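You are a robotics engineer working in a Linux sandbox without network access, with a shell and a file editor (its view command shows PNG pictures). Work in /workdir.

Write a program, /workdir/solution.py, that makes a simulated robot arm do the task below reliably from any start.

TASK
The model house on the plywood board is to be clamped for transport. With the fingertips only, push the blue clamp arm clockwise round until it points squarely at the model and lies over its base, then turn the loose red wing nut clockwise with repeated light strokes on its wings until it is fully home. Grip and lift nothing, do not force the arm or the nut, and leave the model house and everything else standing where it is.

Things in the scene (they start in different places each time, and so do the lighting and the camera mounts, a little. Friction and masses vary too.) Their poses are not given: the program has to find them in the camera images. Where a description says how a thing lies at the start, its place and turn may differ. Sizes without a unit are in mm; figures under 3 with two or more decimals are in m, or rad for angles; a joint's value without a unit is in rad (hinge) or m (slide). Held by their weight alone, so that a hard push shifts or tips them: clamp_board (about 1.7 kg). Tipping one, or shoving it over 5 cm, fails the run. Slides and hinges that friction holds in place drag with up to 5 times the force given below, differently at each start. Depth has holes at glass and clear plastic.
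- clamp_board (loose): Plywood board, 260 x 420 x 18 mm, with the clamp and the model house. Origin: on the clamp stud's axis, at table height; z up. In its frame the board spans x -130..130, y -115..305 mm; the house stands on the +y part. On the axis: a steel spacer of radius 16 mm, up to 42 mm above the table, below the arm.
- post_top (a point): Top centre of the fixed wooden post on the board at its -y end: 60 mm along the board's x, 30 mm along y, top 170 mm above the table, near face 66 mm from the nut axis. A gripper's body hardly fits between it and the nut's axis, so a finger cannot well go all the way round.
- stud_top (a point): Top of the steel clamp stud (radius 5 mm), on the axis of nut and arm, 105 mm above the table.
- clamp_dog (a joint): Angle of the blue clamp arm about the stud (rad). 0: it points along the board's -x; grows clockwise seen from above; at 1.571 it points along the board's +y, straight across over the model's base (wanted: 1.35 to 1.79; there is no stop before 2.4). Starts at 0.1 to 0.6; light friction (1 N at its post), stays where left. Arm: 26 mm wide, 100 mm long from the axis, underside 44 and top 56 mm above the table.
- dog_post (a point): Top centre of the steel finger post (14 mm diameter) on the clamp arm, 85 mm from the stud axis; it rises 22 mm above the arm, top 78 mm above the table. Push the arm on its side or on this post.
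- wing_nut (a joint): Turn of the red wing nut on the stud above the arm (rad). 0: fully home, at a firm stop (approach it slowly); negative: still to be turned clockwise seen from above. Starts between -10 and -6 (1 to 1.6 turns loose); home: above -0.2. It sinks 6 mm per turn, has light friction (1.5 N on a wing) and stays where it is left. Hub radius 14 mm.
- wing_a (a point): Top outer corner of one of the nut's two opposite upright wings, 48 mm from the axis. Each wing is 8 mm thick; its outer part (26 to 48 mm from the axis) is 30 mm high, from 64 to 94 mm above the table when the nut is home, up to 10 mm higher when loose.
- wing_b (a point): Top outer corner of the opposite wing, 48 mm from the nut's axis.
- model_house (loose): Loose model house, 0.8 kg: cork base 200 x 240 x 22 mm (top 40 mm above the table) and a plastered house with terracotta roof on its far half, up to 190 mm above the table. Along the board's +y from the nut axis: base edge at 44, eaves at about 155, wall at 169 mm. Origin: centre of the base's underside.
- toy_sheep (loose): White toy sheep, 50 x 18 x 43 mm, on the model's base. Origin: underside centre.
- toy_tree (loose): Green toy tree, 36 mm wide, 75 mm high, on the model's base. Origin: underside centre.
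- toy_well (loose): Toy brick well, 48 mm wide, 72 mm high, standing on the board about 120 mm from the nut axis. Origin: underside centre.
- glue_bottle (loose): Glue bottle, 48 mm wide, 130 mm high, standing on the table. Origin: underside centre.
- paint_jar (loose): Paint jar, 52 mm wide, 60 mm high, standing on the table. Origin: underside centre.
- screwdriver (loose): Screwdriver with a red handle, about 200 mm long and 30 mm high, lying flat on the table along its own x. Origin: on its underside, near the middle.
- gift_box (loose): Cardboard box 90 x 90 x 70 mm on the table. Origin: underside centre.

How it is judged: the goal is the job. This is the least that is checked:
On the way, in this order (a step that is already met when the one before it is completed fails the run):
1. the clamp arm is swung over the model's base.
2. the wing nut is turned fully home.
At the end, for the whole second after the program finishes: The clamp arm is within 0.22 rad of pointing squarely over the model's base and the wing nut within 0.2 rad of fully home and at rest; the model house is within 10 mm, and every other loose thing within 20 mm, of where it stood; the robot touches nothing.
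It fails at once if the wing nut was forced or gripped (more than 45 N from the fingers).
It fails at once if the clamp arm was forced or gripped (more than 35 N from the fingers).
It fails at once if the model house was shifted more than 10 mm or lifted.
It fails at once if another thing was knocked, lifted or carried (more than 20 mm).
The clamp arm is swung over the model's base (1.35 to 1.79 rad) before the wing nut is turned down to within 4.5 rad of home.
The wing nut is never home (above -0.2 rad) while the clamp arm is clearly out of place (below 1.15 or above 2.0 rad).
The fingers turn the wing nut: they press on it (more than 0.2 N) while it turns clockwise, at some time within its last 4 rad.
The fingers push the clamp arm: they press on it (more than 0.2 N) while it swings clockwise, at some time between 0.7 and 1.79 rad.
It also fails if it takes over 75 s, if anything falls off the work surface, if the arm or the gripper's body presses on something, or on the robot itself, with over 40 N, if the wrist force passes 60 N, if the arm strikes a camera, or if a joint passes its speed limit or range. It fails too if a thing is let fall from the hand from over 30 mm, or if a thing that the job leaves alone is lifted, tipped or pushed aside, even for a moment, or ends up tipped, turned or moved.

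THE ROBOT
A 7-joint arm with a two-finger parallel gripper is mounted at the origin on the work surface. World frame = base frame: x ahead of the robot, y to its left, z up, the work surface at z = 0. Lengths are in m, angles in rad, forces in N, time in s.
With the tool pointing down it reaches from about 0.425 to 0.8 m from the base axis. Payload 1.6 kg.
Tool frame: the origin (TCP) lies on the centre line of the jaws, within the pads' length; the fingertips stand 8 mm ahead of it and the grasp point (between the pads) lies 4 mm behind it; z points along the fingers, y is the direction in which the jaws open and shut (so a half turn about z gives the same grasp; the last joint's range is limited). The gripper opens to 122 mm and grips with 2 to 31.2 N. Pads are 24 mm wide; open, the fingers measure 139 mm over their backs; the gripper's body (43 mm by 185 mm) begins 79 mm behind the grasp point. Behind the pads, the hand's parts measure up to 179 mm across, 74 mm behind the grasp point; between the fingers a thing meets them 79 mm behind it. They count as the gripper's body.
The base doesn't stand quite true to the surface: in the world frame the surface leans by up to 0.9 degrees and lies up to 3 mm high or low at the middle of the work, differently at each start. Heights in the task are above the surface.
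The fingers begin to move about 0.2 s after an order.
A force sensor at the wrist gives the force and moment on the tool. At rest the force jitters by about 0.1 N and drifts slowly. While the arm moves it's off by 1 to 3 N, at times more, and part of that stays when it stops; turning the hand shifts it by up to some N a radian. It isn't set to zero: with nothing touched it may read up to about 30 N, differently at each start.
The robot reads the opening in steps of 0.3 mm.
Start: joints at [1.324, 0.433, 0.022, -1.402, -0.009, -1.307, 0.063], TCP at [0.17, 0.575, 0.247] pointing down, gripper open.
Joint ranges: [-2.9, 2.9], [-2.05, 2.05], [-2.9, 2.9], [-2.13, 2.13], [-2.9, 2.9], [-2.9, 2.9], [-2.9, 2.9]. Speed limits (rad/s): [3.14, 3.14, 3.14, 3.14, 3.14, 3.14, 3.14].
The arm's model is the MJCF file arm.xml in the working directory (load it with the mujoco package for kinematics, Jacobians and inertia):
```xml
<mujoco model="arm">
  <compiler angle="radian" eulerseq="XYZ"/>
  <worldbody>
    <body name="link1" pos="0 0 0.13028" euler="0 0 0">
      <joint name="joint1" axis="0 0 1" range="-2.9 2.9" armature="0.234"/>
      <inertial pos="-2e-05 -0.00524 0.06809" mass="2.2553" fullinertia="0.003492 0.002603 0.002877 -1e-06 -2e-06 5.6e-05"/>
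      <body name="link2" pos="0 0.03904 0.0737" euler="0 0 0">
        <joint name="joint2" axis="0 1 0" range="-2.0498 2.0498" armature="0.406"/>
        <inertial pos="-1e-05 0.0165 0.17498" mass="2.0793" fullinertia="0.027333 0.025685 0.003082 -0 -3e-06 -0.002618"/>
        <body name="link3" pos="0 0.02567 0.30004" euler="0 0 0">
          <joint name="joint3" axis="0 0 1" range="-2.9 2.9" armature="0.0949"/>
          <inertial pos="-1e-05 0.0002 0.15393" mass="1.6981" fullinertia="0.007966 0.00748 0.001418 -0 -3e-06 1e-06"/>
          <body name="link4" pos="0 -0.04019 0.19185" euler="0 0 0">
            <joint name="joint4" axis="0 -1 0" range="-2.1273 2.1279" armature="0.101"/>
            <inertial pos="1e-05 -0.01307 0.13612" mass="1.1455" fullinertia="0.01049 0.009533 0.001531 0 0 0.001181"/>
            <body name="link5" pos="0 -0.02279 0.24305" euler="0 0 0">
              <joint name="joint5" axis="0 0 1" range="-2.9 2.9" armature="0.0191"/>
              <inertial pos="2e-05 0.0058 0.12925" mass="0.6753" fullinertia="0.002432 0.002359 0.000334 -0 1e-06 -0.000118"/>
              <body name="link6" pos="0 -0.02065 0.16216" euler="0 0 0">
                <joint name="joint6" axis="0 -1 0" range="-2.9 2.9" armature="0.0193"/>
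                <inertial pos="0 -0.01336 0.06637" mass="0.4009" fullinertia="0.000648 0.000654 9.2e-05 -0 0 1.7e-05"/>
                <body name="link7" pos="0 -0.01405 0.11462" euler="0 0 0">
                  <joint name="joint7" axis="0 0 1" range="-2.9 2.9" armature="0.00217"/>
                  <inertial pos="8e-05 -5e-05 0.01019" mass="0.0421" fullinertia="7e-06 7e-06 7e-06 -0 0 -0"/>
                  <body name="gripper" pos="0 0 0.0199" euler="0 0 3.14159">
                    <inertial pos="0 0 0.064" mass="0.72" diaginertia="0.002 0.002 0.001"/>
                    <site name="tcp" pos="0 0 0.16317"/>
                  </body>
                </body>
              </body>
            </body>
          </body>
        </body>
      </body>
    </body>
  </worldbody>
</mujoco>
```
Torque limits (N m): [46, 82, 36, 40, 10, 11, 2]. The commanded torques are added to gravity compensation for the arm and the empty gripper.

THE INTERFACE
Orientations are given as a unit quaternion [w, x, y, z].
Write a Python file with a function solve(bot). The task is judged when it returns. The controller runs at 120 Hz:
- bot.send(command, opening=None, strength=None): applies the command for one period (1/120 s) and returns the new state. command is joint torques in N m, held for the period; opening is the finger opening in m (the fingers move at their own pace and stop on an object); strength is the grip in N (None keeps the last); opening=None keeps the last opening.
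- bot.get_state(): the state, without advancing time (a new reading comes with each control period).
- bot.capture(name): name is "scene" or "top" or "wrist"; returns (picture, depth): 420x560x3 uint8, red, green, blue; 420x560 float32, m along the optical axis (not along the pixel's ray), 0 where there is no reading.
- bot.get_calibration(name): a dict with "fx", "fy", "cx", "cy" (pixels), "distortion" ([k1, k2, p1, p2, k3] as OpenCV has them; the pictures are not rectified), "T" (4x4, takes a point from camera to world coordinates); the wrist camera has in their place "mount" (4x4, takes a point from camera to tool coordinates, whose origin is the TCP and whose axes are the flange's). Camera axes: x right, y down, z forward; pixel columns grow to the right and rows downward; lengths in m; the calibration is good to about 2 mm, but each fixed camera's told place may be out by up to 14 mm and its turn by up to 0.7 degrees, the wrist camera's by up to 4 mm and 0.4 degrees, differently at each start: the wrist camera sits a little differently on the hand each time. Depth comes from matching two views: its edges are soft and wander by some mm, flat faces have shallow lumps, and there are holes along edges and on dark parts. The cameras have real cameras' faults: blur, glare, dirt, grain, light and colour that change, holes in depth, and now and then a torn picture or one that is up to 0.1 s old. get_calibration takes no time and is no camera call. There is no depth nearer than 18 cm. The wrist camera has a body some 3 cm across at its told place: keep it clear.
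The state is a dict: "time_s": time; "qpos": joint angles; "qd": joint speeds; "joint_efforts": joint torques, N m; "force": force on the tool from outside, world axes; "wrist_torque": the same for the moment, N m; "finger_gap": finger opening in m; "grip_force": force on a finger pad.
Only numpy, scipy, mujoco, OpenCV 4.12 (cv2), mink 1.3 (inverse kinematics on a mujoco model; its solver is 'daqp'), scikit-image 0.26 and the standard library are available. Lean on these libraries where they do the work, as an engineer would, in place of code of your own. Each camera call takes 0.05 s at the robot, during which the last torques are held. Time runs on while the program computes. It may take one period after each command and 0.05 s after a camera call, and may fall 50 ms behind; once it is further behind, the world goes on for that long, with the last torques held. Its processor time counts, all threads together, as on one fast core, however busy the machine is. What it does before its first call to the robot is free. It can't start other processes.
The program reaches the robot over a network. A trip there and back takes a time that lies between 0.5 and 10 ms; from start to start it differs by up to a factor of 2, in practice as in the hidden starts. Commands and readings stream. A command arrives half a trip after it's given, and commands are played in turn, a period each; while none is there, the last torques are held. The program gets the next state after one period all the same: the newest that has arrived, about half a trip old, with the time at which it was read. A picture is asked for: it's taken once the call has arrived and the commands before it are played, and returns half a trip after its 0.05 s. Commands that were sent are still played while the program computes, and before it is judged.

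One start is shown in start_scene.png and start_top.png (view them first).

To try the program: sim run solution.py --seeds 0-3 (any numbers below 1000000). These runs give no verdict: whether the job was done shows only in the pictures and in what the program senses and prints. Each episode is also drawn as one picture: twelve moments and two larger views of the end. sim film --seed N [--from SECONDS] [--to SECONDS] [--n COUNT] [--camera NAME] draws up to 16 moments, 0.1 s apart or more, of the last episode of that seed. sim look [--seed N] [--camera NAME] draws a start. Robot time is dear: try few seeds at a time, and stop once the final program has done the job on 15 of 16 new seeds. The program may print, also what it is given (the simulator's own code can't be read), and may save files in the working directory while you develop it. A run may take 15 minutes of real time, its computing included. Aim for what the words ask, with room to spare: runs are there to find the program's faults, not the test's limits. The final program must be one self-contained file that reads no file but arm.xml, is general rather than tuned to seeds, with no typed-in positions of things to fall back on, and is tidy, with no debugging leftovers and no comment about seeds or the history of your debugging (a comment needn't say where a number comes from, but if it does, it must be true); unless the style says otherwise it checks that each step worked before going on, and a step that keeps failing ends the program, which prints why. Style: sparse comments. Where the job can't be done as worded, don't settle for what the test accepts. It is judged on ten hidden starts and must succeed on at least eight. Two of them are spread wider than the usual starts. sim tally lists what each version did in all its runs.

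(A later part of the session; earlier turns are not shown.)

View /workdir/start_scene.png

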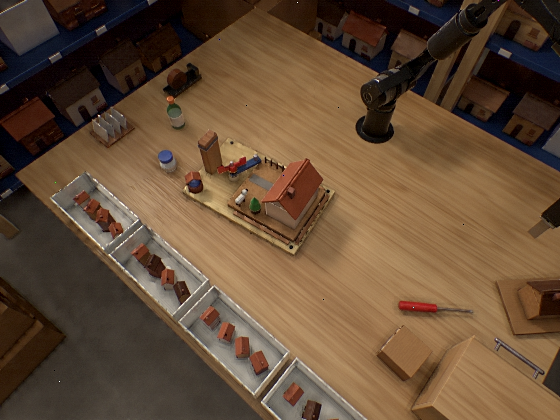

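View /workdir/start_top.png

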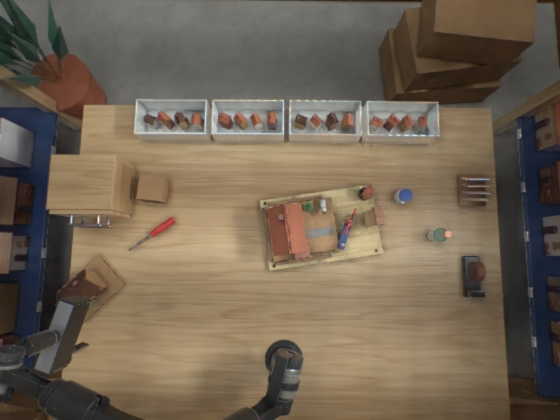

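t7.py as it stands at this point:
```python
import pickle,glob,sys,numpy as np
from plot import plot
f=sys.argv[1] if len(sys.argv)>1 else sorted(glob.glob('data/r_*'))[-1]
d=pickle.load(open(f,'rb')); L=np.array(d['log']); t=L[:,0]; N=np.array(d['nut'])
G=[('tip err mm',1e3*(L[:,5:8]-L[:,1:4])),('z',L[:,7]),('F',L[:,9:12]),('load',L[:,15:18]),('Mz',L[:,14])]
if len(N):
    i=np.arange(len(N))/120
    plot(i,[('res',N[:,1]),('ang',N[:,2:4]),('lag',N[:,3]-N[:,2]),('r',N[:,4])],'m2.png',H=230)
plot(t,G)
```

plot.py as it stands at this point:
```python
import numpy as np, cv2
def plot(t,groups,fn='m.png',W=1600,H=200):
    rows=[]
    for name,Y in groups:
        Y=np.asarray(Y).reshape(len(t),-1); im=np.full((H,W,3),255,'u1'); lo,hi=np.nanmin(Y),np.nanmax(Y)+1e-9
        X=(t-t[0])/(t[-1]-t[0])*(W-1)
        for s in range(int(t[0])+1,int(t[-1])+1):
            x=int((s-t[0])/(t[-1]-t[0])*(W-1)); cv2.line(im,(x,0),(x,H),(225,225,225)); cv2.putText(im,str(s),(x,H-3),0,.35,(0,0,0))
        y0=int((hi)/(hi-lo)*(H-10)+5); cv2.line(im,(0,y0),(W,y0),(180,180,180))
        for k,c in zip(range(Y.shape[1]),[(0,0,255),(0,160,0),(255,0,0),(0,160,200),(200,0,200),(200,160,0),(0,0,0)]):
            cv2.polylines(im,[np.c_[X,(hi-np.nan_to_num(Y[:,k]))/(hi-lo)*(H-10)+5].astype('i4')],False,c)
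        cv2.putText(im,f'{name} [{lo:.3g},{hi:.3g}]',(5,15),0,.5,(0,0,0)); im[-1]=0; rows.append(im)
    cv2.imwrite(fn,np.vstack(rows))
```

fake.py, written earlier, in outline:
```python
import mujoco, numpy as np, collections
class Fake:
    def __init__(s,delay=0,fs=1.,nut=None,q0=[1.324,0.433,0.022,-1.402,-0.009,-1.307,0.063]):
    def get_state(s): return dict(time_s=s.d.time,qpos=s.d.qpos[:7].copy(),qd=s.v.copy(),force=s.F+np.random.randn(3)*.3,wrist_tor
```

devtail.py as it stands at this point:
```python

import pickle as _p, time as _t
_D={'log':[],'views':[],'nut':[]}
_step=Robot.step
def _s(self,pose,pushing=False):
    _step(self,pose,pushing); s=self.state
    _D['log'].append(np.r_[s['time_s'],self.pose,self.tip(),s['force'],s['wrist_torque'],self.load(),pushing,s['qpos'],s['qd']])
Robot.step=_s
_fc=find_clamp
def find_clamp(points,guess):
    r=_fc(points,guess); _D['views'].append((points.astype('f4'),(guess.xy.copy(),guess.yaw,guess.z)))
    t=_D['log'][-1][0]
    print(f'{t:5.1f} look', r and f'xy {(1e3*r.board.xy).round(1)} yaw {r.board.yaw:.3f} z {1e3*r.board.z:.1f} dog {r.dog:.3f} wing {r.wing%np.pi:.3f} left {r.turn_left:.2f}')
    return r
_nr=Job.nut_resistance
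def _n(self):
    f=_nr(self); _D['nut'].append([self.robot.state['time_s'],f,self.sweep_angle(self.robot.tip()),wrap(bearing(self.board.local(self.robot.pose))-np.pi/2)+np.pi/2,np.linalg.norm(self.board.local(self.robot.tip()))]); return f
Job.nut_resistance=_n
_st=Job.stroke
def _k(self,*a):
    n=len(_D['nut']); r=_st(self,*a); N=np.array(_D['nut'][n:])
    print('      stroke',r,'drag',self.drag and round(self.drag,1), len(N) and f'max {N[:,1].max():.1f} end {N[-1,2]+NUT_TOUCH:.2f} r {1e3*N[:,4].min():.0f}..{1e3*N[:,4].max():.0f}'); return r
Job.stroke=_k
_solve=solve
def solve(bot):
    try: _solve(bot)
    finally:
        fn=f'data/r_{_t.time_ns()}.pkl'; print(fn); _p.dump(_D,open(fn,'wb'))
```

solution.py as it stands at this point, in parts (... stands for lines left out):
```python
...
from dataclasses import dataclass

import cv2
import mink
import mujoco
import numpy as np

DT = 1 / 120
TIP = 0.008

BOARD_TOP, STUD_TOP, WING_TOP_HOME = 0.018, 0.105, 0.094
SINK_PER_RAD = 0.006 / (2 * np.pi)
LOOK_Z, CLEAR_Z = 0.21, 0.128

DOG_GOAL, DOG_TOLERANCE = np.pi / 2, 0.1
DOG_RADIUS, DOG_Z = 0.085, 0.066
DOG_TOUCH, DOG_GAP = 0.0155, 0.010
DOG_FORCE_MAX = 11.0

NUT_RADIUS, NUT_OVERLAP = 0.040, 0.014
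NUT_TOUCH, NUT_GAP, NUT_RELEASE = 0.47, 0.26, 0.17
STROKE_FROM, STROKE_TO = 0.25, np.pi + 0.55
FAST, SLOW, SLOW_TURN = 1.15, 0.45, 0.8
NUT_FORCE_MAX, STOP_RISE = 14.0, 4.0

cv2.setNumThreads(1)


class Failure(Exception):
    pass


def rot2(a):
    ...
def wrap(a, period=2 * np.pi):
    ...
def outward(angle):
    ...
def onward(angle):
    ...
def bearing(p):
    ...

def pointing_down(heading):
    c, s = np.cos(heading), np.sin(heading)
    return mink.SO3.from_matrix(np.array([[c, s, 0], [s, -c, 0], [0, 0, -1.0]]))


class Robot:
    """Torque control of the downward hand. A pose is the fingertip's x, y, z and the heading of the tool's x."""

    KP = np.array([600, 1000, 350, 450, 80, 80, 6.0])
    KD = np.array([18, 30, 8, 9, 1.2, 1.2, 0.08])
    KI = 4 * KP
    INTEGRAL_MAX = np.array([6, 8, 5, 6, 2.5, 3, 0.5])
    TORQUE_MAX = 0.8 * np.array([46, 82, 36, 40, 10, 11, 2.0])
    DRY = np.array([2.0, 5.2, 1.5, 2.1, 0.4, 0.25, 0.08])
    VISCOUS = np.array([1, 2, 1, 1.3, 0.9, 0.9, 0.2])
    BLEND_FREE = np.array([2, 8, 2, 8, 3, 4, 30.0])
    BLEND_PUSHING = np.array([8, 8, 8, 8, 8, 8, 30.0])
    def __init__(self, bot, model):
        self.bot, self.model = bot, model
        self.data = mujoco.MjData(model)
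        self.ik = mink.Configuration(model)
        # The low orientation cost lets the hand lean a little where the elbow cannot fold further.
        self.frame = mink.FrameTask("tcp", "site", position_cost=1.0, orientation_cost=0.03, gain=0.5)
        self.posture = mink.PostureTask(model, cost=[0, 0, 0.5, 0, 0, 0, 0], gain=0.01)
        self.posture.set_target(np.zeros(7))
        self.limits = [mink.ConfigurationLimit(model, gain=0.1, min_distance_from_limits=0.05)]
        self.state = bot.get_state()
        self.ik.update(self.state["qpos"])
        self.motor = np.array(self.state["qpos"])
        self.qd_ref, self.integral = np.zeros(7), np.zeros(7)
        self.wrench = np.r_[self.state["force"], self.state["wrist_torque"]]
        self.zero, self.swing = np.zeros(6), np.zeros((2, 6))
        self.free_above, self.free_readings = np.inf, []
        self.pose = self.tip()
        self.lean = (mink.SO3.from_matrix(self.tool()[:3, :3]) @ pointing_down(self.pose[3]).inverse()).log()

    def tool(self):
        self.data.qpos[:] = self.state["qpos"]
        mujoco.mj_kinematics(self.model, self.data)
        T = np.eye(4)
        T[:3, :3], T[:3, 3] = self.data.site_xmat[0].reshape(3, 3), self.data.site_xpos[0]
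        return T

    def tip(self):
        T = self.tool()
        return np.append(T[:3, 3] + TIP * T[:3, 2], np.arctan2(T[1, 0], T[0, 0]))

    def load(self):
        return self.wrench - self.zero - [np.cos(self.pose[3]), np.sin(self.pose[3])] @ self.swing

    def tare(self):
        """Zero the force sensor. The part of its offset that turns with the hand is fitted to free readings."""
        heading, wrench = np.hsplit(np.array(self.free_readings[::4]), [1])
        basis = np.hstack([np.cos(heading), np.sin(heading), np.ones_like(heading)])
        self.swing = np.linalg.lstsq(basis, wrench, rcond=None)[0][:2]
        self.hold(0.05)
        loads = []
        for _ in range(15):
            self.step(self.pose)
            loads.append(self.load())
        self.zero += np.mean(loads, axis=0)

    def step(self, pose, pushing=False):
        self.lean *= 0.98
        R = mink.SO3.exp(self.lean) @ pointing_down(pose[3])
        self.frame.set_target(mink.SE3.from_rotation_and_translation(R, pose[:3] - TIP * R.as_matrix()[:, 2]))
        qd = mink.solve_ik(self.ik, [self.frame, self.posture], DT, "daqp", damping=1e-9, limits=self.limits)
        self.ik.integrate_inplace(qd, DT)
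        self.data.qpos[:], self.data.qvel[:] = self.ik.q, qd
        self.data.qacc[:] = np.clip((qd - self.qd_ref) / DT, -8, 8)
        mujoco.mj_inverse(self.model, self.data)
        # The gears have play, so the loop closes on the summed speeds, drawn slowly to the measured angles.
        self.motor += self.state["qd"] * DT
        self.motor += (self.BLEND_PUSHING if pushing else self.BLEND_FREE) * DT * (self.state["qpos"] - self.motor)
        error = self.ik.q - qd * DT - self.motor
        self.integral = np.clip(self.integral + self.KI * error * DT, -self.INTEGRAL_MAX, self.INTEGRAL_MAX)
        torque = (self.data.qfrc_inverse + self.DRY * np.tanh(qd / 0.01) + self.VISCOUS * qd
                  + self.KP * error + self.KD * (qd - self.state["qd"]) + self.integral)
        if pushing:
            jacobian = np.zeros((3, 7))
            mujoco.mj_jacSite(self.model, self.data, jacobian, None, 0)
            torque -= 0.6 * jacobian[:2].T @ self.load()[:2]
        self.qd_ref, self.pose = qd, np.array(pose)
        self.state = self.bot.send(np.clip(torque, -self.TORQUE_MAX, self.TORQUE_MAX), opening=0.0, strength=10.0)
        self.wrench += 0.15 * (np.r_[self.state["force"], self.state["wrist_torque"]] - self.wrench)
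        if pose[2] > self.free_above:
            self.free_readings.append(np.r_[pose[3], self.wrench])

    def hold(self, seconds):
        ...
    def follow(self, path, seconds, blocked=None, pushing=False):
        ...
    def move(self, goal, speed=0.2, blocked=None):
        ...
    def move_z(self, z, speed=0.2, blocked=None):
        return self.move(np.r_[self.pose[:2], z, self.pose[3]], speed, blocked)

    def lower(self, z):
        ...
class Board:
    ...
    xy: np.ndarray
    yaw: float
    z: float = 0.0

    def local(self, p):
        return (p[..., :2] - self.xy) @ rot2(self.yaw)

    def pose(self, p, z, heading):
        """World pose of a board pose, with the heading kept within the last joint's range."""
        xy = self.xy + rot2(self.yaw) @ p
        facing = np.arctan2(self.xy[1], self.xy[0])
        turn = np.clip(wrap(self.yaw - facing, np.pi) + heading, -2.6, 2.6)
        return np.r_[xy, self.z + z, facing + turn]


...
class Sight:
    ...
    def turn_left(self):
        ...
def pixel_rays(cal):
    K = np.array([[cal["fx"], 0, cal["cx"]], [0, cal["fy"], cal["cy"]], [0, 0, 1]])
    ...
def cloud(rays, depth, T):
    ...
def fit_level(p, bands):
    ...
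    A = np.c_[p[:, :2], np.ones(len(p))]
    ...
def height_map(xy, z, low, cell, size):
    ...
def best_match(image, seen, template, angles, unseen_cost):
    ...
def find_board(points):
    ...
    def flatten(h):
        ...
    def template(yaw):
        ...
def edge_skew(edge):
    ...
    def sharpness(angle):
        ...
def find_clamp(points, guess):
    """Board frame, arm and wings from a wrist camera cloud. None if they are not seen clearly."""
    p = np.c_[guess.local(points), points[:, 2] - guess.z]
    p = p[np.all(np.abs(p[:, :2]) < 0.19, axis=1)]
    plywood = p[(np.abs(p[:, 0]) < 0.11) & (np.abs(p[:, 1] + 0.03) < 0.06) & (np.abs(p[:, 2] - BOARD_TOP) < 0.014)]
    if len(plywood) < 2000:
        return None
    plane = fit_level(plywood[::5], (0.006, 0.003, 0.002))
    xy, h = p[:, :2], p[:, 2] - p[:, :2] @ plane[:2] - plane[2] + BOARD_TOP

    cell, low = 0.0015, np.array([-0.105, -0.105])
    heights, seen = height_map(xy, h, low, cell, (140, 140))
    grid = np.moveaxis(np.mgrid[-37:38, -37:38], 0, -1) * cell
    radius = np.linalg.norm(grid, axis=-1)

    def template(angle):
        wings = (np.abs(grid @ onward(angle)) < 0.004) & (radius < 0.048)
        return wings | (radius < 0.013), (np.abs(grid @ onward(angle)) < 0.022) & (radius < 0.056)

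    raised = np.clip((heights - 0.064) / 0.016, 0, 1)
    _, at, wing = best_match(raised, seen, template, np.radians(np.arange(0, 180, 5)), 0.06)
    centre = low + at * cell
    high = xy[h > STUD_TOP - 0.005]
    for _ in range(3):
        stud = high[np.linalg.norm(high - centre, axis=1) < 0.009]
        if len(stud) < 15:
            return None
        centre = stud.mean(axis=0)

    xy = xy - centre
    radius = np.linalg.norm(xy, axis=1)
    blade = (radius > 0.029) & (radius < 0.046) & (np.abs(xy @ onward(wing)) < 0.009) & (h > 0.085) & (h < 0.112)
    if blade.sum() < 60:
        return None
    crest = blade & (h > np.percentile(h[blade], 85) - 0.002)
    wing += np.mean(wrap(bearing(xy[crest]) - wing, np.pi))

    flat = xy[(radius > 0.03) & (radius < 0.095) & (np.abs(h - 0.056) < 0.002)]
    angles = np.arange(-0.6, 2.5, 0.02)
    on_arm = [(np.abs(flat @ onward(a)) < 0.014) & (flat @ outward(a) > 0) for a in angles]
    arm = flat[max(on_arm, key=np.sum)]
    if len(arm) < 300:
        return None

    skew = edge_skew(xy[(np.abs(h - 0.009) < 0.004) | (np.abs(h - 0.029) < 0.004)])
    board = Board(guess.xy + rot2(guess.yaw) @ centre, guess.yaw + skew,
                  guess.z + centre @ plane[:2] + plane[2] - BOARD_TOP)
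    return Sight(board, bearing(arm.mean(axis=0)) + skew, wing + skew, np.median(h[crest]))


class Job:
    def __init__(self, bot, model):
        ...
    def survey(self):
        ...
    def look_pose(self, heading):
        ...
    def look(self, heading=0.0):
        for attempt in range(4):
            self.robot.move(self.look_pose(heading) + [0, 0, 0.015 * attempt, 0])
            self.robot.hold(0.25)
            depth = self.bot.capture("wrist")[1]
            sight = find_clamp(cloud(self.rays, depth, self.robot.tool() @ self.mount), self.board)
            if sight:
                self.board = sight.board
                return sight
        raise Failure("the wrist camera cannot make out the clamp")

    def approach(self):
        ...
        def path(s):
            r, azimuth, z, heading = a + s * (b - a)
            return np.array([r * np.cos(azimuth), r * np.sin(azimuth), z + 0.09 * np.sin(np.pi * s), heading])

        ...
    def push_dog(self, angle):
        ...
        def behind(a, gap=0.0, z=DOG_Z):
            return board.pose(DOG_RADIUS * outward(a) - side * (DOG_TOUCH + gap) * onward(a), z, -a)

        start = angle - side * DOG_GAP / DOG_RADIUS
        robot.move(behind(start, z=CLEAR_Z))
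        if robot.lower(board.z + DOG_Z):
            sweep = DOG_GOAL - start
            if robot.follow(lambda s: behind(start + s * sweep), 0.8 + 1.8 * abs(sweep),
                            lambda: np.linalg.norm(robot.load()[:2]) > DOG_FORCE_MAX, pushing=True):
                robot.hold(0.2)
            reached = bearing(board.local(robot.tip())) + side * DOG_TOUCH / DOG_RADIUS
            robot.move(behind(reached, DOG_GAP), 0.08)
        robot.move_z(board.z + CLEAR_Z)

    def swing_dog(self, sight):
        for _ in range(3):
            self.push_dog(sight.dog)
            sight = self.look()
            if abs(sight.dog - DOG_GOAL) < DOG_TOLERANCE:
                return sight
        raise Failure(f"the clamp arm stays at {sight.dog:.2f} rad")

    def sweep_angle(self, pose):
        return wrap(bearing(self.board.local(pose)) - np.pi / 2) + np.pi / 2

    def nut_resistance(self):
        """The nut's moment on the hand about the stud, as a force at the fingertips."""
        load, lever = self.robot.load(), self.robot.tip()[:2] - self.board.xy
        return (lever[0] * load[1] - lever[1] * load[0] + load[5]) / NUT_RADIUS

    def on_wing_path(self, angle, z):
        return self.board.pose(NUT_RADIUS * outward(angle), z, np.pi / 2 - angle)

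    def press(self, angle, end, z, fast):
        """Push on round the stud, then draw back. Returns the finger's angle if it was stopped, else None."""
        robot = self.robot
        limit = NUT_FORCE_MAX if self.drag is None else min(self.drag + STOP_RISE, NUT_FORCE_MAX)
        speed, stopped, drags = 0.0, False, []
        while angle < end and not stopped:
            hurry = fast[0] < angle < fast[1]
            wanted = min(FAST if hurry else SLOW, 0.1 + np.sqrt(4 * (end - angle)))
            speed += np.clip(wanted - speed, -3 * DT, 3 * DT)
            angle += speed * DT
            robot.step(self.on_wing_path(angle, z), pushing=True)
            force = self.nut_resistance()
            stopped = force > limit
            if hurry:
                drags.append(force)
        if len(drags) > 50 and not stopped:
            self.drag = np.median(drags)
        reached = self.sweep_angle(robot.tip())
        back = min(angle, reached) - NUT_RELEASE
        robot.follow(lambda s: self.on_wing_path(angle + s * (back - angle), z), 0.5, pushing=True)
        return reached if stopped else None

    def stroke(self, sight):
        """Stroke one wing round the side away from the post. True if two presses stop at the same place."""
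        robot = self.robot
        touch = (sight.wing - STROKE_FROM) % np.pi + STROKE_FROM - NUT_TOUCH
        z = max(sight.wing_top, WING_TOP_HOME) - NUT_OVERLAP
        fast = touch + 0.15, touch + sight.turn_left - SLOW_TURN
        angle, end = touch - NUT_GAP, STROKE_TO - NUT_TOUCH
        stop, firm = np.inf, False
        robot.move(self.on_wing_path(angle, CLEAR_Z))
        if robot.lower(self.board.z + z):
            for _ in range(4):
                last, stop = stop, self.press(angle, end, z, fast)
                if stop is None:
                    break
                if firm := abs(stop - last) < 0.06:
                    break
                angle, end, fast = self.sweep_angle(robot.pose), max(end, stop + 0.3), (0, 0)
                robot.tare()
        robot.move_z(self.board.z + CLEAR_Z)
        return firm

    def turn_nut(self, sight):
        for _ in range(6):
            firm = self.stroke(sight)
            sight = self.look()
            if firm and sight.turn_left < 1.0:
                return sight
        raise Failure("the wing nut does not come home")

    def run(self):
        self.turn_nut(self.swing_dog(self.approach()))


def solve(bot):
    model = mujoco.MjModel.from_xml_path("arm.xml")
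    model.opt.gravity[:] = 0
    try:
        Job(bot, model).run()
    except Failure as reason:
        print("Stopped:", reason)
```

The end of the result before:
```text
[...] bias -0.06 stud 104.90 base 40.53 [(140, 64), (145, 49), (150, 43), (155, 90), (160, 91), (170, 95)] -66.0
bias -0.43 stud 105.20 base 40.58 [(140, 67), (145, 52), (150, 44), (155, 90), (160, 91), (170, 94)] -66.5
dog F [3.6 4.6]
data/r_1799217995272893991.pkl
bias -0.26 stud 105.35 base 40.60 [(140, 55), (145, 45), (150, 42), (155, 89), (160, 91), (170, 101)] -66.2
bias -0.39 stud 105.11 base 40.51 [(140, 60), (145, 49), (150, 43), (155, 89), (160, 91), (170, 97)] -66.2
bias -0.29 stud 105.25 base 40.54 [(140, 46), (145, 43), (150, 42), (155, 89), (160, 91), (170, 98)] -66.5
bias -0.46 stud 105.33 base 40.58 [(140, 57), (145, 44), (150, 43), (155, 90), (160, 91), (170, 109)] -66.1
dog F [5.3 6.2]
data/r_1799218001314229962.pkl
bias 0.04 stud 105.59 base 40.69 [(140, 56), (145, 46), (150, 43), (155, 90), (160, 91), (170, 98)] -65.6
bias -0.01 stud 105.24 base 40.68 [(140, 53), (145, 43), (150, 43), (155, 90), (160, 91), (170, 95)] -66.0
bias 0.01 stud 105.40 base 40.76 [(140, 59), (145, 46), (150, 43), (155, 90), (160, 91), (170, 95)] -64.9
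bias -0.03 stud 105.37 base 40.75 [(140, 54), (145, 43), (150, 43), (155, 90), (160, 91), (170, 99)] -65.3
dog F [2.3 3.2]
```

```bash
cd /workdir; python - <<'E'
s=open('solution.py').read()
def rep(a,b):
    global s
    assert s.count(a)==1,a
    s=s.replace(a,b)
a=s.index("DOG_FORCE_MAX ="); b=s.index("cv2.setNum")
s=s[:a]+'''DOG_FORCE_MAX = 10.0

# The fingertips ride NUT_TOUCH rad behind a wing, turned by NUT_LEAD so that they bear on its outer end.
# The hand leans outward, which keeps its body off the post.
NUT_RADIUS, NUT_TOUCH, NUT_LEAD, NUT_LEAN = 0.045, 0.37, 0.49, 0.1
NUT_GAP, NUT_OVERLAP = 0.24, 0.013
STROKE_END = np.pi + 0.35
FAST, SLOW, SLOW_TURN = 1.05, 0.35, 0.7
NUT_FORCE_MAX, STOP_RISE = 11.0, 1.8

'''+s[b:]
rep("TIP = 0.008\n","TIP, FLANGE = 0.008, 0.163\n")
rep('''A pose is the fingertip's x, y, z and the heading of the tool's x."""''','''

    A pose is the fingertips' x, y, z, the heading of the tool's x, and the hand's lean about the world's x and y.
    """''')
rep("downward hand. \n","downward hand.\n")
rep("""        self.pose = self.tip()
        self.lean = (mink.SO3.from_matrix(self.tool()[:3, :3]) @ pointing_down(self.pose[3]).inverse()).log()
""","""        R = self.tool()[:3, :3]
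        self.pose = np.r_[self.tip(), np.arctan2(R[1, 0], R[0, 0]), R[1, 2], -R[0, 2]]
""")
rep("""    def tip(self):
        T = self.tool()
        return np.append(T[:3, 3] + TIP * T[:3, 2], np.arctan2(T[1, 0], T[0, 0]))
""","""    def tip(self):
        return self.tool()[:3] @ [0, 0, TIP, 1]
""")
rep("""        self.lean *= 0.98
        R = mink.SO3.exp(self.lean) @""","""        R = mink.SO3.exp(np.r_[pose[4:], 0]) @""")
rep("np.r_[self.pose[:2], z, self.pose[3]]","np.r_[self.pose[:2], z, self.pose[3:]]")
rep("def pose(self, p, z, heading):","def pose(self, p, z, heading, lean=(0.0, 0.0)):")
rep("facing + turn]","facing + turn, rot2(self.yaw) @ lean]")
rep("[0, 0, 0.015 * attempt, 0]","[0, 0, 0.015 * attempt, 0, 0, 0]")
rep("""            r, azimuth, z, heading = a + s * (b - a)
            return np.array([r * np.cos(azimuth), r * np.sin(azimuth), z + 0.09 * np.sin(np.pi * s), heading])""",
"""            r, azimuth, z, *turns = a + s * (b - a)
            return np.r_[r * np.cos(azimuth), r * np.sin(azimuth), z + 0.09 * np.sin(np.pi * s), turns]""")
a=s.index("    def nut_resistance"); b=s.index("    def turn_nut")
s=s[:a]+'''    def nut_resistance(self):
        """The nut's moment on the hand about the stud, as a force at the fingertips."""
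        load, lever = self.robot.load(), self.robot.tool()[:2] @ [0, 0, -FLANGE, 1] - self.board.xy
        return (lever[0] * load[1] - lever[1] * load[0] + load[5]) / NUT_RADIUS

    def nut_pose(self, angle, z):
        hand = angle + NUT_LEAD
        return self.board.pose(NUT_RADIUS * outward(angle), z, np.pi / 2 - hand, -NUT_LEAN * onward(hand))

    def press(self, path, angle, end, fast):
        """Push on along path(angle), then let go. Returns the finger's angle if it was stopped, else None."""
        robot = self.robot
        limit = NUT_FORCE_MAX if self.drag is None else min(self.drag + STOP_RISE, NUT_FORCE_MAX)
        speed, stopped, drags = 0.0, False, []
        while angle < end and not stopped:
            hurry = fast[0] < angle < fast[1]
            wanted = min(FAST if hurry else SLOW, 0.1 + np.sqrt(4 * (end - angle)))
            speed += np.clip(wanted - speed, -3 * DT, 3 * DT)
            angle += speed * DT
            robot.step(path(angle), pushing=True)
            force = self.nut_resistance()
            stopped = force > limit + (1.0 if hurry else 0.0)
            if hurry:
                drags.append(force)
        if len(drags) > 50:
            self.drag = np.median(drags)
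        reached = self.sweep_angle(robot.tip())
        back = min(angle, reached) - NUT_GAP
        robot.follow(lambda s: path(angle + s * (back - angle)), 0.4)
        return reached if stopped else None

    def stroke(self, sight):
        """Stroke one wing round the side away from the post. True if two presses stop at the same place."""
        robot = self.robot
        touch = sight.wing % np.pi - NUT_TOUCH
        z = sight.wing_top - NUT_OVERLAP
        fast = touch + 0.15, touch + sight.turn_left - SLOW_TURN
        angle, end = touch - NUT_GAP, STROKE_END - NUT_TOUCH

        def path(a):
            # Sinking faster than the nut makes the finger's friction hold the board down, not lift it.
            return self.nut_pose(a, z - 1.8 * SINK_PER_RAD * (a - touch))

        stop, firm = np.inf, False
        robot.move(self.nut_pose(angle, CLEAR_Z))
        if robot.lower(path(angle)[2]):
            for _ in range(4):
                last, stop = stop, self.press(path, angle, end, fast)
                firm = stop is not None and abs(stop - last) < 0.07
                if stop is None or firm:
                    break
                angle, end, fast = self.sweep_angle(robot.pose), max(end, stop + 0.3), (0, 0)
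                robot.hold(0.25)
                if self.nut_resistance() < 1.0:
                    robot.tare()
        robot.move_z(self.board.z + CLEAR_Z)
        return firm

'''+s[b:]
open('solution.py','w').write(s)
E
sed -i 's/self.pose,self.tip(),/self.pose[:4],self.tip(),self.pose[3],/' devtail.py
sed -i "s/r {1e3\*N\[:,4\].min():.0f}..{1e3\*N\[:,4\].max():.0f}'/r {1e3*N[:,4].min():.0f}..{1e3*N[:,4].max():.0f} presses {1+(np.diff(N[:,0])>.2).sum()}'/" devtail.py
cat solution.py devtail.py > dev.py; sim run dev.py --seeds 3-5; python t7.py
```

View /workdir/m.png

View /workdir/m2.png

```text
seed 3: ran (46.35 s, 0.27 s of it while the program computed)
  peaks (forces smoothed over 0.04 s; joint_speed as a share of its limit): {'wrist_N': 7.3, 'joint_speed': 0.75}
  printed:
      3.6 look xy [ 595.6 -174.4] yaw 0.287 z -2.0 dog 0.484 wing 2.312 left 6.82
      6.5 look xy [ 594.7 -174.9] yaw 0.282 z -1.9 dog 0.475 wing 2.322 left 6.98
     15.1 look xy [ 594.8 -174.1] yaw 0.287 z -1.8 dog 1.586 wing 2.333 left 6.79
          stroke False drag 1.4 max 2.1 end 3.49 r 44..47 presses 1
     22.3 look xy [ 594.  -174.2] yaw 0.282 z -1.9 dog 1.595 wing 0.349 left 5.56
          stroke False drag 1.5 max 2.6 end 3.48 r 44..48 presses 1
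     31.9 look xy [ 595.  -174.8] yaw 0.287 z -1.9 dog 1.580 wing 0.356 left 2.29
          stroke True drag 1.9 max 3.8 end 3.17 r 40..50 presses 2
     44.9 look xy [ 594.8 -174.3] yaw 0.287 z -1.9 dog 1.582 wing 0.007 left -0.33
    data/r_1799218349047356168.pkl
seed 4: ran (46.2 s, 0.28 s of it while the program computed)
  peaks (forces smoothed over 0.04 s; joint_speed as a share of its limit): {'wrist_N': 4.18, 'joint_speed': 0.77}
  printed:
      3.8 look xy [ 451.2 -186.5] yaw -0.591 z -1.3 dog 0.437 wing 1.526 left 7.99
      6.7 look xy [ 449.5 -187.2] yaw -0.591 z -1.2 dog 0.435 wing 1.535 left 7.84
     15.4 look xy [ 449.5 -188.2] yaw -0.591 z -1.2 dog 1.590 wing 1.538 left 8.05
          stroke False drag 1.9 max 2.7 end 3.49 r 44..46 presses 1
     23.3 look xy [ 449.7 -188.2] yaw -0.591 z -1.1 dog 1.564 wing 0.379 left 5.79
          stroke False drag 1.7 max 2.5 end 3.48 r 44..47 presses 1
     32.8 look xy [ 449.7 -188.3] yaw -0.596 z -1.2 dog 1.558 wing 0.367 left 2.72
          stroke True drag 1.5 max 3.6 end 3.12 r 42..47 presses 2
     44.8 look xy [ 449.7 -187.6] yaw -0.586 z -1.1 dog 1.574 wing 0.018 left -0.08
    data/r_1799218350292007483.pkl
seed 5: ran (49.06 s, 0.17 s of it while the program computed)
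  peaks (forces smoothed over 0.04 s; joint_speed as a share of its limit): {'wrist_N': 6.04, 'joint_speed': 0.76}
  printed:
      3.2 look xy [572.7  69.9] yaw -0.042 z -1.6 dog 0.284 wing 0.020 left 8.66
      6.0 look xy [567.3  64.3] yaw -0.037 z -1.6 dog 0.289 wing 0.022 left 8.82
     15.2 look xy [569.7  67.6] yaw -0.037 z -1.7 dog 1.571 wing 0.016 left 8.65
          stroke False drag 3.2 max 4.1 end 3.53 r 43..49 presses 1
     25.3 look xy [570.1  67.1] yaw -0.037 z -1.7 dog 1.566 wing 0.371 left 5.20
          stroke False drag 3.1 max 4.2 end 3.51 r 44..48 presses 1
     34.8 look xy [569.5  67. ] yaw -0.037 z -1.7 dog 1.573 wing 0.395 left 2.04
          stroke True drag 2.9 max 4.9 end 3.13 r 44..47 presses 2
     47.7 look xy [569.8  66.9] yaw -0.037 z -1.7 dog 1.564 wing 3.134 left -0.74
    data/r_1799218362265542619.pkl
seed 3 drawn, picture: /workdir/pics/film_13_3.png
seed 4 drawn, picture: /workdir/pics/film_13_4.png
seed 5 drawn, picture: /workdir/pics/film_13_5.png
3 run
```

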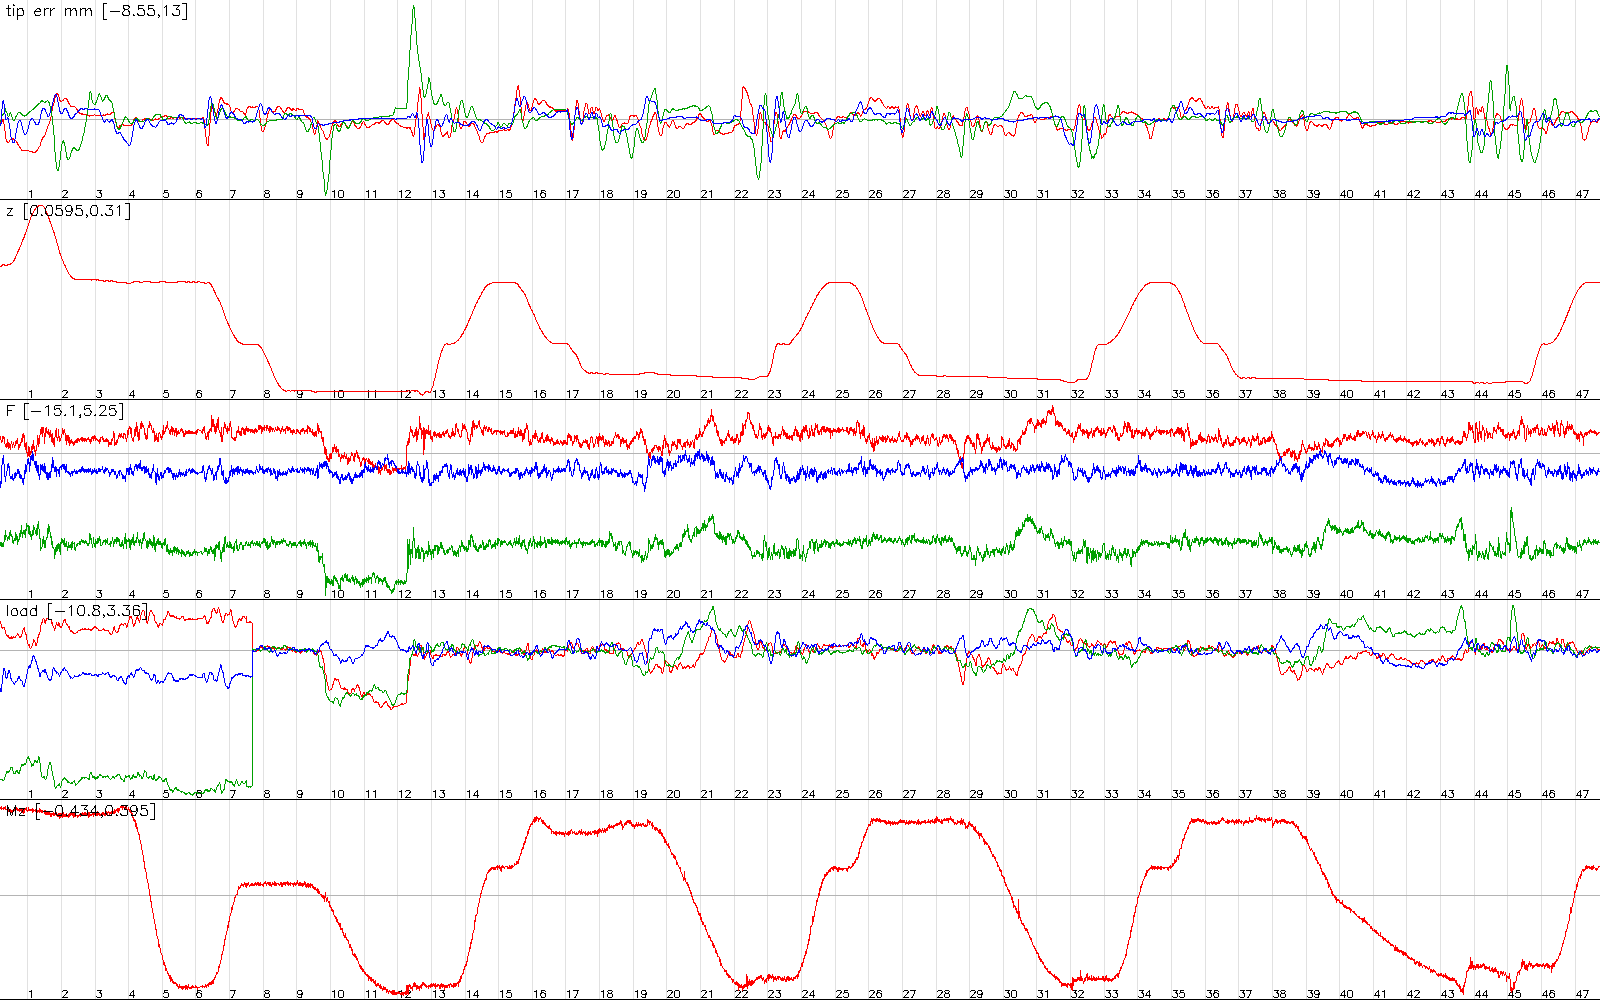

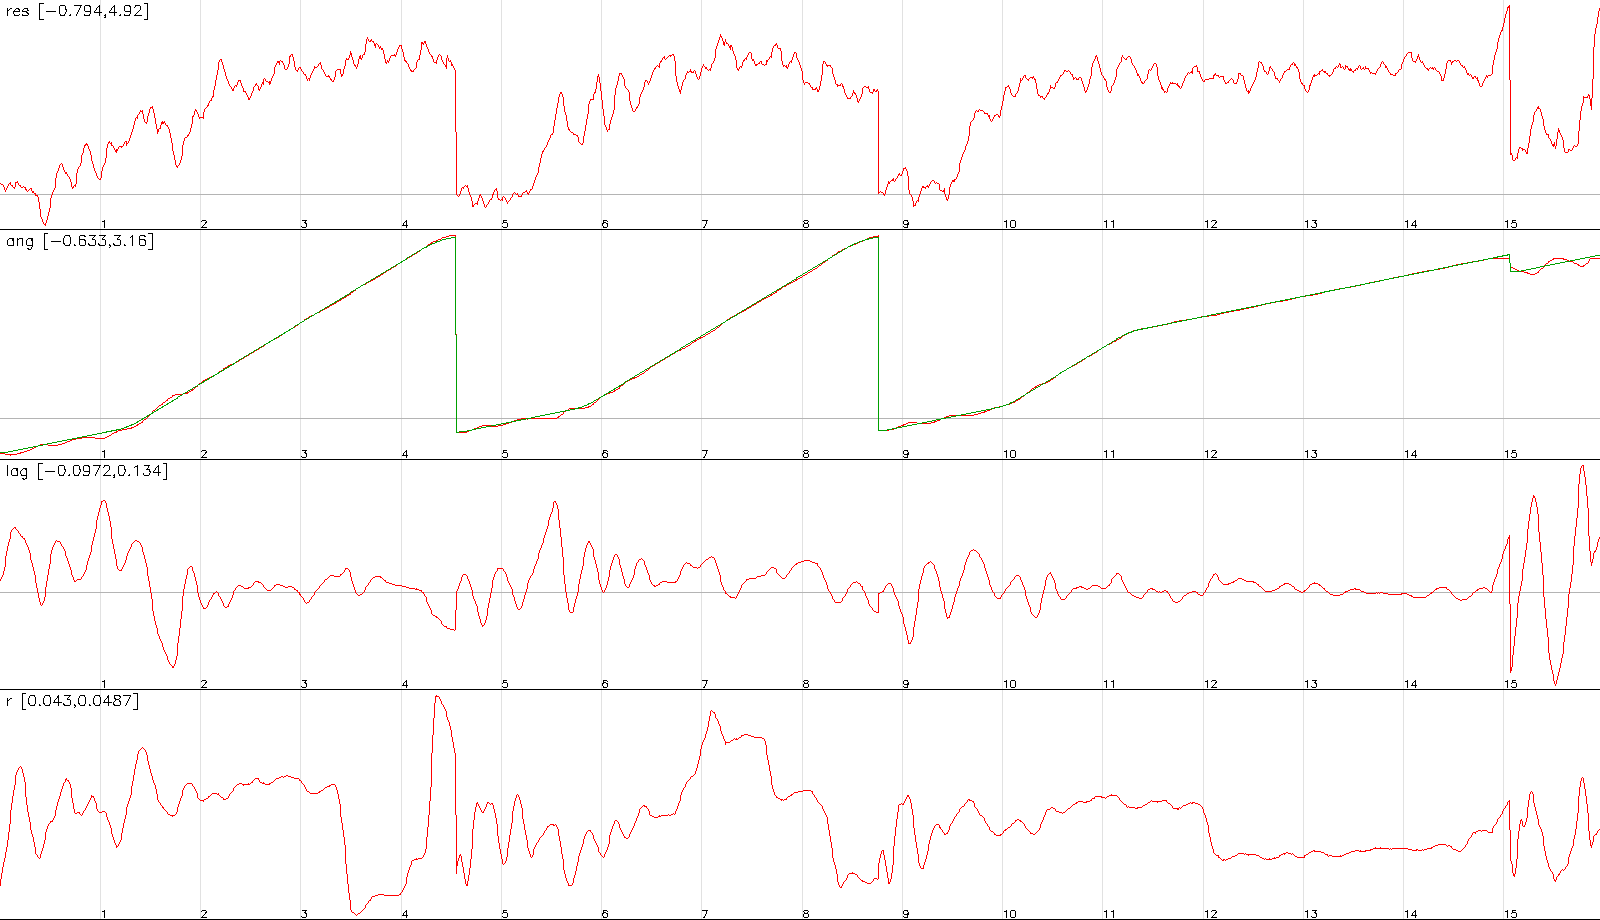

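```bash
cd /workdir; cat > t11.py <<'E'
import pickle,glob,sys,numpy as np
from solution import *
from plot import plot
from scipy.signal import lfilter
G=[];m=mujoco.MjModel.from_xml_path('arm.xml'); D=mujoco.MjData(m)
for f in sorted(glob.glob('data/r_*'))[-3:]:
    d=pickle.load(open(f,'rb')); L=np.array(d['log']); t=L[:,0]; B=Board(*d['views'][-1][1]); W=L[:,9:15]; q=L[:,22:29]; R=[]
    for x in q: D.qpos[:]=x; mujoco.mj_kinematics(m,D); R.append(D.site_xmat[0].copy())
    R=np.array(R); h=np.arctan2(R[:,3],R[:,0]); ok=(t>3.8)&(L[:,3]>.12); one=np.ones_like(t); lp=lambda x:lfilter([.15],[1,-.85],x,axis=0)
    out=[]
    for n,A in dict(ref=np.c_[np.cos(L[:,4]),np.sin(L[:,4]),one],h=np.c_[np.cos(h),np.sin(h),one],q7=np.c_[np.cos(q[:,6]),np.sin(q[:,6]),one],R=np.c_[R[:,[0,3,6,7,2,5]],one]).items():
        c=np.linalg.lstsq(A[ok],W[ok],rcond=None)[0]; E=lp(W-A@c); print(n,E[ok].std(0).round(3))
        if n in('h','q7'):
            a=bearing(B.local(L[:,5:7])); F=E[:,:2]@rot2(B.yaw); lev=L[:,5:7]-.171*R[:,[2,5]]-B.xy
            out+=[-(F*onward(a+.37).T).sum(1),(lev[:,0]*E[:,1]-lev[:,1]*E[:,0]+E[:,5])/.045]
    G.append(('h:F,M q7:F,M',np.array(out).T[1900:5300]))
plot(t[1900:5300],G,H=350)
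E
python t11.py
```

View /workdir/m.png

```text
ref [0.293 0.271 0.312 0.017 0.021 0.003]
h [0.293 0.271 0.312 0.017 0.021 0.003]
q7 [0.293 0.272 0.312 0.017 0.021 0.003]
R [0.288 0.264 0.308 0.011 0.008 0.003]
ref [0.305 0.278 0.356 0.021 0.021 0.008]
h [0.305 0.278 0.356 0.021 0.021 0.008]
q7 [0.309 0.282 0.356 0.023 0.021 0.011]
R [0.302 0.272 0.334 0.008 0.009 0.002]
ref [0.285 0.267 0.297 0.015 0.025 0.018]
h [0.285 0.267 0.297 0.015 0.025 0.019]
q7 [0.288 0.272 0.296 0.015 0.024 0.015]
R [0.276 0.252 0.294 0.008 0.009 0.003]
```

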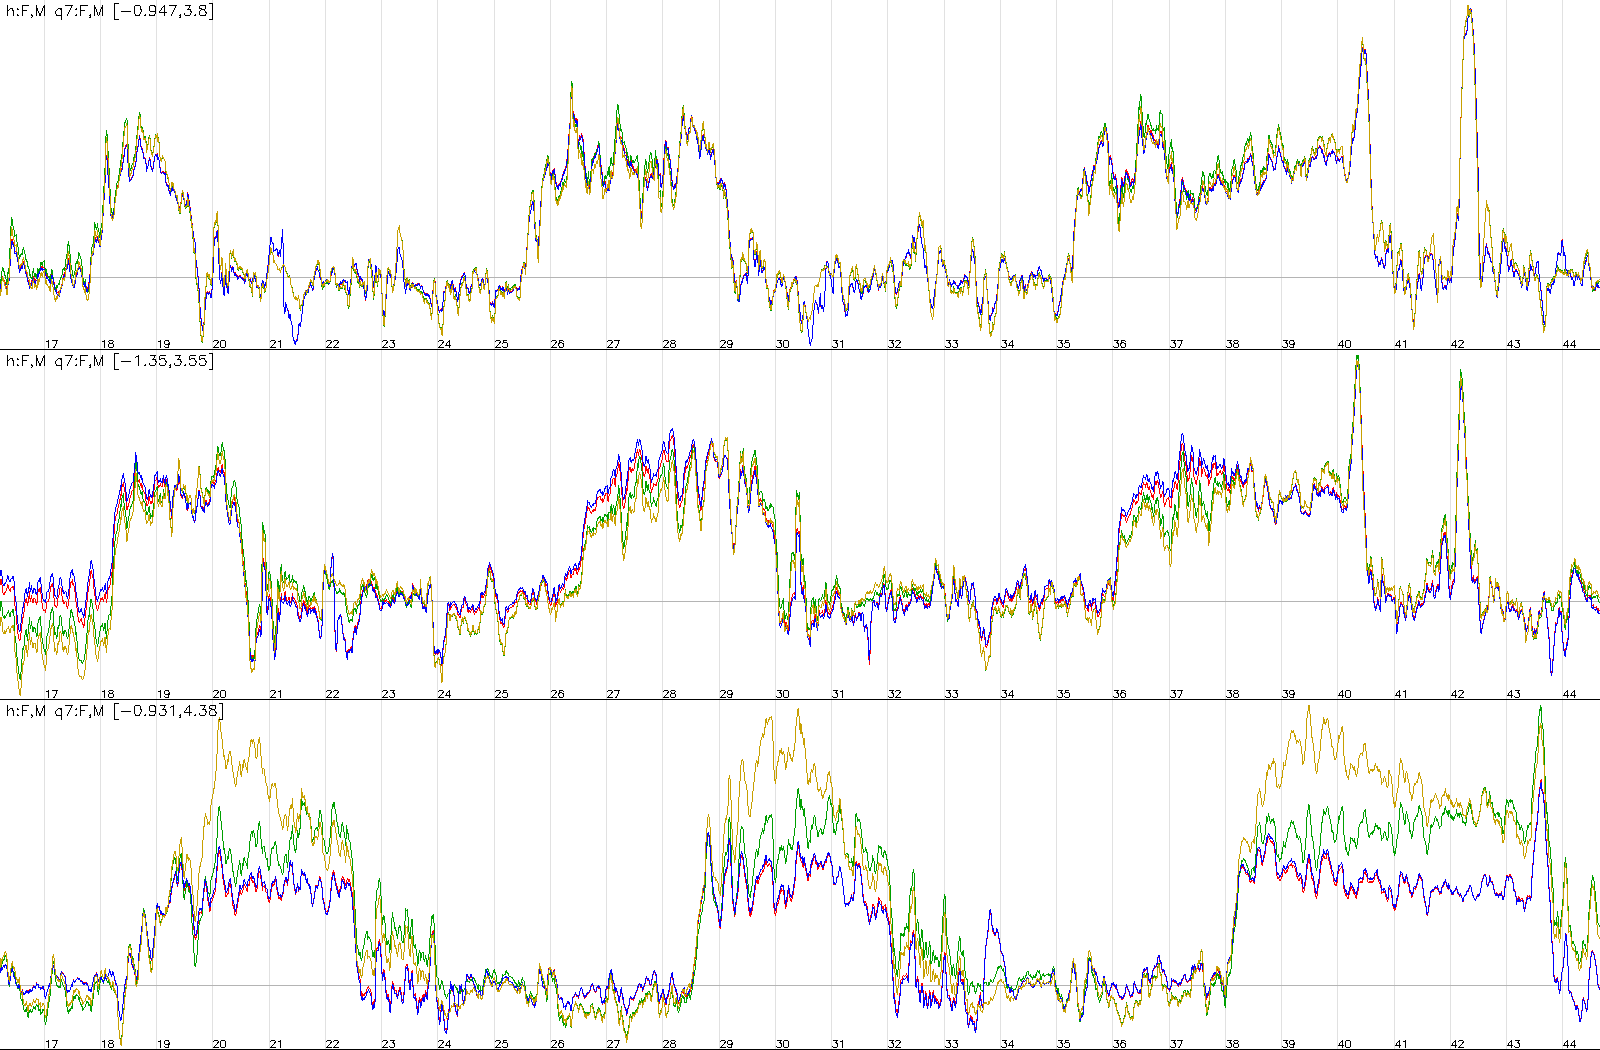

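```bash
cd /workdir; python - <<'E'
s=open('solution.py').read()
def rep(a,b):
    global s
    assert s.count(a)==1,a
    s=s.replace(a,b)
rep("TIP, FLANGE = 0.008, 0.163","TIP = 0.008")
rep('''        self.wrench = np.r_[self.state["force"], self.state["wrist_torque"]]
        self.zero, self.swing = np.zeros(6), np.zeros((2, 6))''','''        self.force = np.array(self.state["force"])
        self.zero, self.swing = np.zeros(3), np.zeros((2, 3))''')
rep('''np.r_[self.state["force"], self.state["wrist_torque"]] - self.wrench''','''self.state["force"] - self.force''')
s=s.replace("self.wrench","self.force").replace("heading, wrench =","heading, force =").replace("basis, wrench,","basis, force,")
a=s.index("    def nut_resistance"); b=s.index("    def nut_pose")
s=s[:a]+'''    def nut_resistance(self):
        across_wing = rot2(self.board.yaw) @ onward(self.sweep_angle(self.robot.tip()) + NUT_TOUCH)
        return -self.robot.load()[:2] @ across_wing

'''+s[b:]
rep("""            if robot.follow(lambda s: behind(start + s * sweep), 0.8 + 1.8 * abs(sweep),
                            lambda: np.linalg.norm(robot.load()[:2]) > DOG_FORCE_MAX, pushing=True):
                robot.hold(0.2)
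            reached = bearing(board.local(robot.tip())) + side * DOG_TOUCH / DOG_RADIUS
            robot.move(behind(reached, DOG_GAP), 0.08)
""","""            robot.follow(lambda s: behind(start + s * sweep), 0.9 + 1.9 * abs(sweep),
                         lambda: np.linalg.norm(robot.load()[:2]) > DOG_FORCE_MAX, pushing=True)
            reached = bearing(board.local(robot.tip())) + side * DOG_TOUCH / DOG_RADIUS
            pose = robot.pose
            robot.follow(lambda s: pose + s * (behind(reached, DOG_GAP) - pose), 0.6, pushing=True)
""")
rep("""        for _ in range(3):
            self.push_dog(sight.dog)
            sight = self.look()
            if abs(sight.dog - DOG_GOAL) < DOG_TOLERANCE:
                return sight
        raise Failure(f"the clamp arm stays at {sight.dog:.2f} rad")
""","""        pushes = 0
        while abs(sight.dog - DOG_GOAL) > DOG_TOLERANCE:
            if pushes == 3:
                raise Failure(f"the clamp arm stays at {sight.dog:.2f} rad")
            self.push_dog(sight.dog)
            sight = self.look()
            pushes += 1
        return sight
""")
a=s.index("    def turn_nut"); b=s.index("def solve")
s=s[:a]+'''    def run(self):
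        sight = self.swing_dog(self.approach())
        for _ in range(6):
            firm = self.stroke(sight)
            sight = self.swing_dog(self.look())
            if firm and sight.turn_left < HOME_SEEN:
                return sight
        raise Failure(f"the wing nut does not come home; about {sight.turn_left:.1f} rad are left")


'''+s[b:]
rep("NUT_FORCE_MAX, STOP_RISE = 11.0, 1.8","NUT_FORCE_MAX, STOP_RISE, HOME_SEEN = 11.0, 1.8, 1.0")
rep("""        Job(bot, model).run()
""","""        sight = Job(bot, model).run()
        print(f"Done: the clamp arm lies at {sight.dog:.2f} rad and the wing nut is at its stop.")
""")
rep("""        for attempt in range(4):
            self.robot.move(self.look_pose(heading) + [0, 0, 0.015 * attempt, 0, 0, 0])
""","""        for shift in [(0, 0, 0), (0.015, 0.015, 0.01), (-0.015, -0.015, 0.02), (0.015, -0.015, 0.04)]:
            self.robot.move(self.look_pose(heading) + np.r_[shift, 0, 0, 0])
""")
rep("    def swing_dog(self, sight):\n",'    def swing_dog(self, sight):\n        """Bring the clamp arm over the base, unless it is seen to lie there already."""\n')
open('solution.py','w').write(s)
E
cat > t12.py <<'E'
import pickle,glob
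from solution import *
from fake import Fake
from multiprocessing import Pool
def vis(f):
    d=pickle.load(open(f,'rb')); rng=np.random.default_rng(0); E=[]
    for P,g in d['views']:
        r=find_clamp(P,Board(*g))
        for k in range(4):
            a=rng.uniform(0,6.3); s=find_clamp(P,Board(r.board.xy+.036*outward(a),r.board.yaw+rng.uniform(-.11,.11),r.board.z+rng.uniform(-.009,.009)))
            E.append([9]*5 if s is None else [np.linalg.norm(s.board.xy-r.board.xy),s.board.yaw-r.board.yaw,s.dog-r.dog,wrap(s.wing-r.wing,np.pi),s.turn_left-r.turn_left])
    return np.abs(E).max(0).round(4)
def nut(c):
    xy,yaw,fr,mu,delay,w0,turn=c
    model=mujoco.MjModel.from_xml_path('arm.xml'); model.opt.gravity[:]=0
    bot=Fake(delay,1,(*xy,w0-yaw,turn,fr)); bot.m.geom_friction[:,0]=mu; bot.m.dof_damping[-1]=.002; bot.m.body_pos[-1,2]=.079
    j=Job.__new__(Job); j.board=Board(np.array(xy),yaw); j.mount=np.eye(4); j.mount[:2,3]=.066,-.013; j.robot=r=Robot(bot,model); j.drag=None; n=[0]
    def look(h=0.):
        r.move(j.look_pose(h)); r.hold(.4); n[0]+=1; a=bot.d.qpos[-1]; s=Sight(j.board,1.57 if n[0]>2 else .3,w0+a,.094); s.__class__=type('S',(Sight,),{'turn_left':turn-a-.3}); return s
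    j.look=look
    try: j.run(); res='ok'
    except Failure as e: res=e
    return c,res,round(bot.d.time,1),round(bot.d.qpos[-1]-turn,3),j.drag,np.convolve(np.linalg.norm(np.array(bot.hist)[:,:3],axis=1),np.ones(5)/5).max().round(1)
with Pool(4) as p:
    for r in p.map(vis,sorted(glob.glob('data/r_*'))[-4:]): print(r)
    for r in p.map(nut,[((.55,.1),0,7.5,1,2,2.57,10),((.68,.1),-.9,7.5,.5,10,2.57,10),((.45,-.15),.6,4,1,10,1,7),((.5,.2),-.7,1.5,.5,5,3.1,9.7),((.6,0),0,5,.8,5,.2,6.45),((.6,0),2.5,1.5,.8,5,.2,6.3)]): print(r)
d=pickle.load(open(sorted(glob.glob('data/g_*'))[0],'rb')); c=d['cal_top']; P=cloud(pixel_rays(c),d['top'][0][1],c['T']); k=(P[:,0]>.4)&(P[:,0]<.8)&(P[:,1]>.45)&(P[:,1]<.75); print('cabinet',np.percentile(P[k,2],99), np.linalg.norm(P[k&(P[:,2]>.12),:2],axis=1).min())
E
python t12.py
```

```text
[9. 9. 9. 9. 9.]
[1.000e-04 9.500e-03 1.010e-02 9.600e-03 1.659e-01]
[9. 9. 9. 9. 9.]
[9. 9. 9. 9. 9.]
(((0.55, 0.1), 0, 7.5, 1, 2, 2.57, 10), 'ok', 55.0, np.float64(0.0), np.float64(5.8913857018582005), np.float64(10.5))
(((0.68, 0.1), -0.9, 7.5, 0.5, 10, 2.57, 10), 'ok', 54.3, np.float64(0.0), np.float64(6.357560322017042), np.float64(10.0))
(((0.45, -0.15), 0.6, 4, 1, 10, 1, 7), 'ok', 45.2, np.float64(0.0), np.float64(3.5003818053592237), np.float64(9.5))
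(((0.5, 0.2), -0.7, 1.5, 0.5, 5, 3.1, 9.7), 'ok', 53.8, np.float64(0.0), np.float64(1.3003785468901286), np.float64(4.2))
(((0.6, 0), 0, 5, 0.8, 5, 0.2, 6.45), 'ok', 45.2, np.float64(0.0), np.float64(3.9986260171671884), np.float64(9.0))
(((0.6, 0), 2.5, 1.5, 0.8, 5, 0.2, 6.3), 'ok', 38.7, np.float64(0.0), np.float64(1.3158968527313464), np.float64(4.7))
cabinet 0.16209955300309098 0.7767598144092522
```

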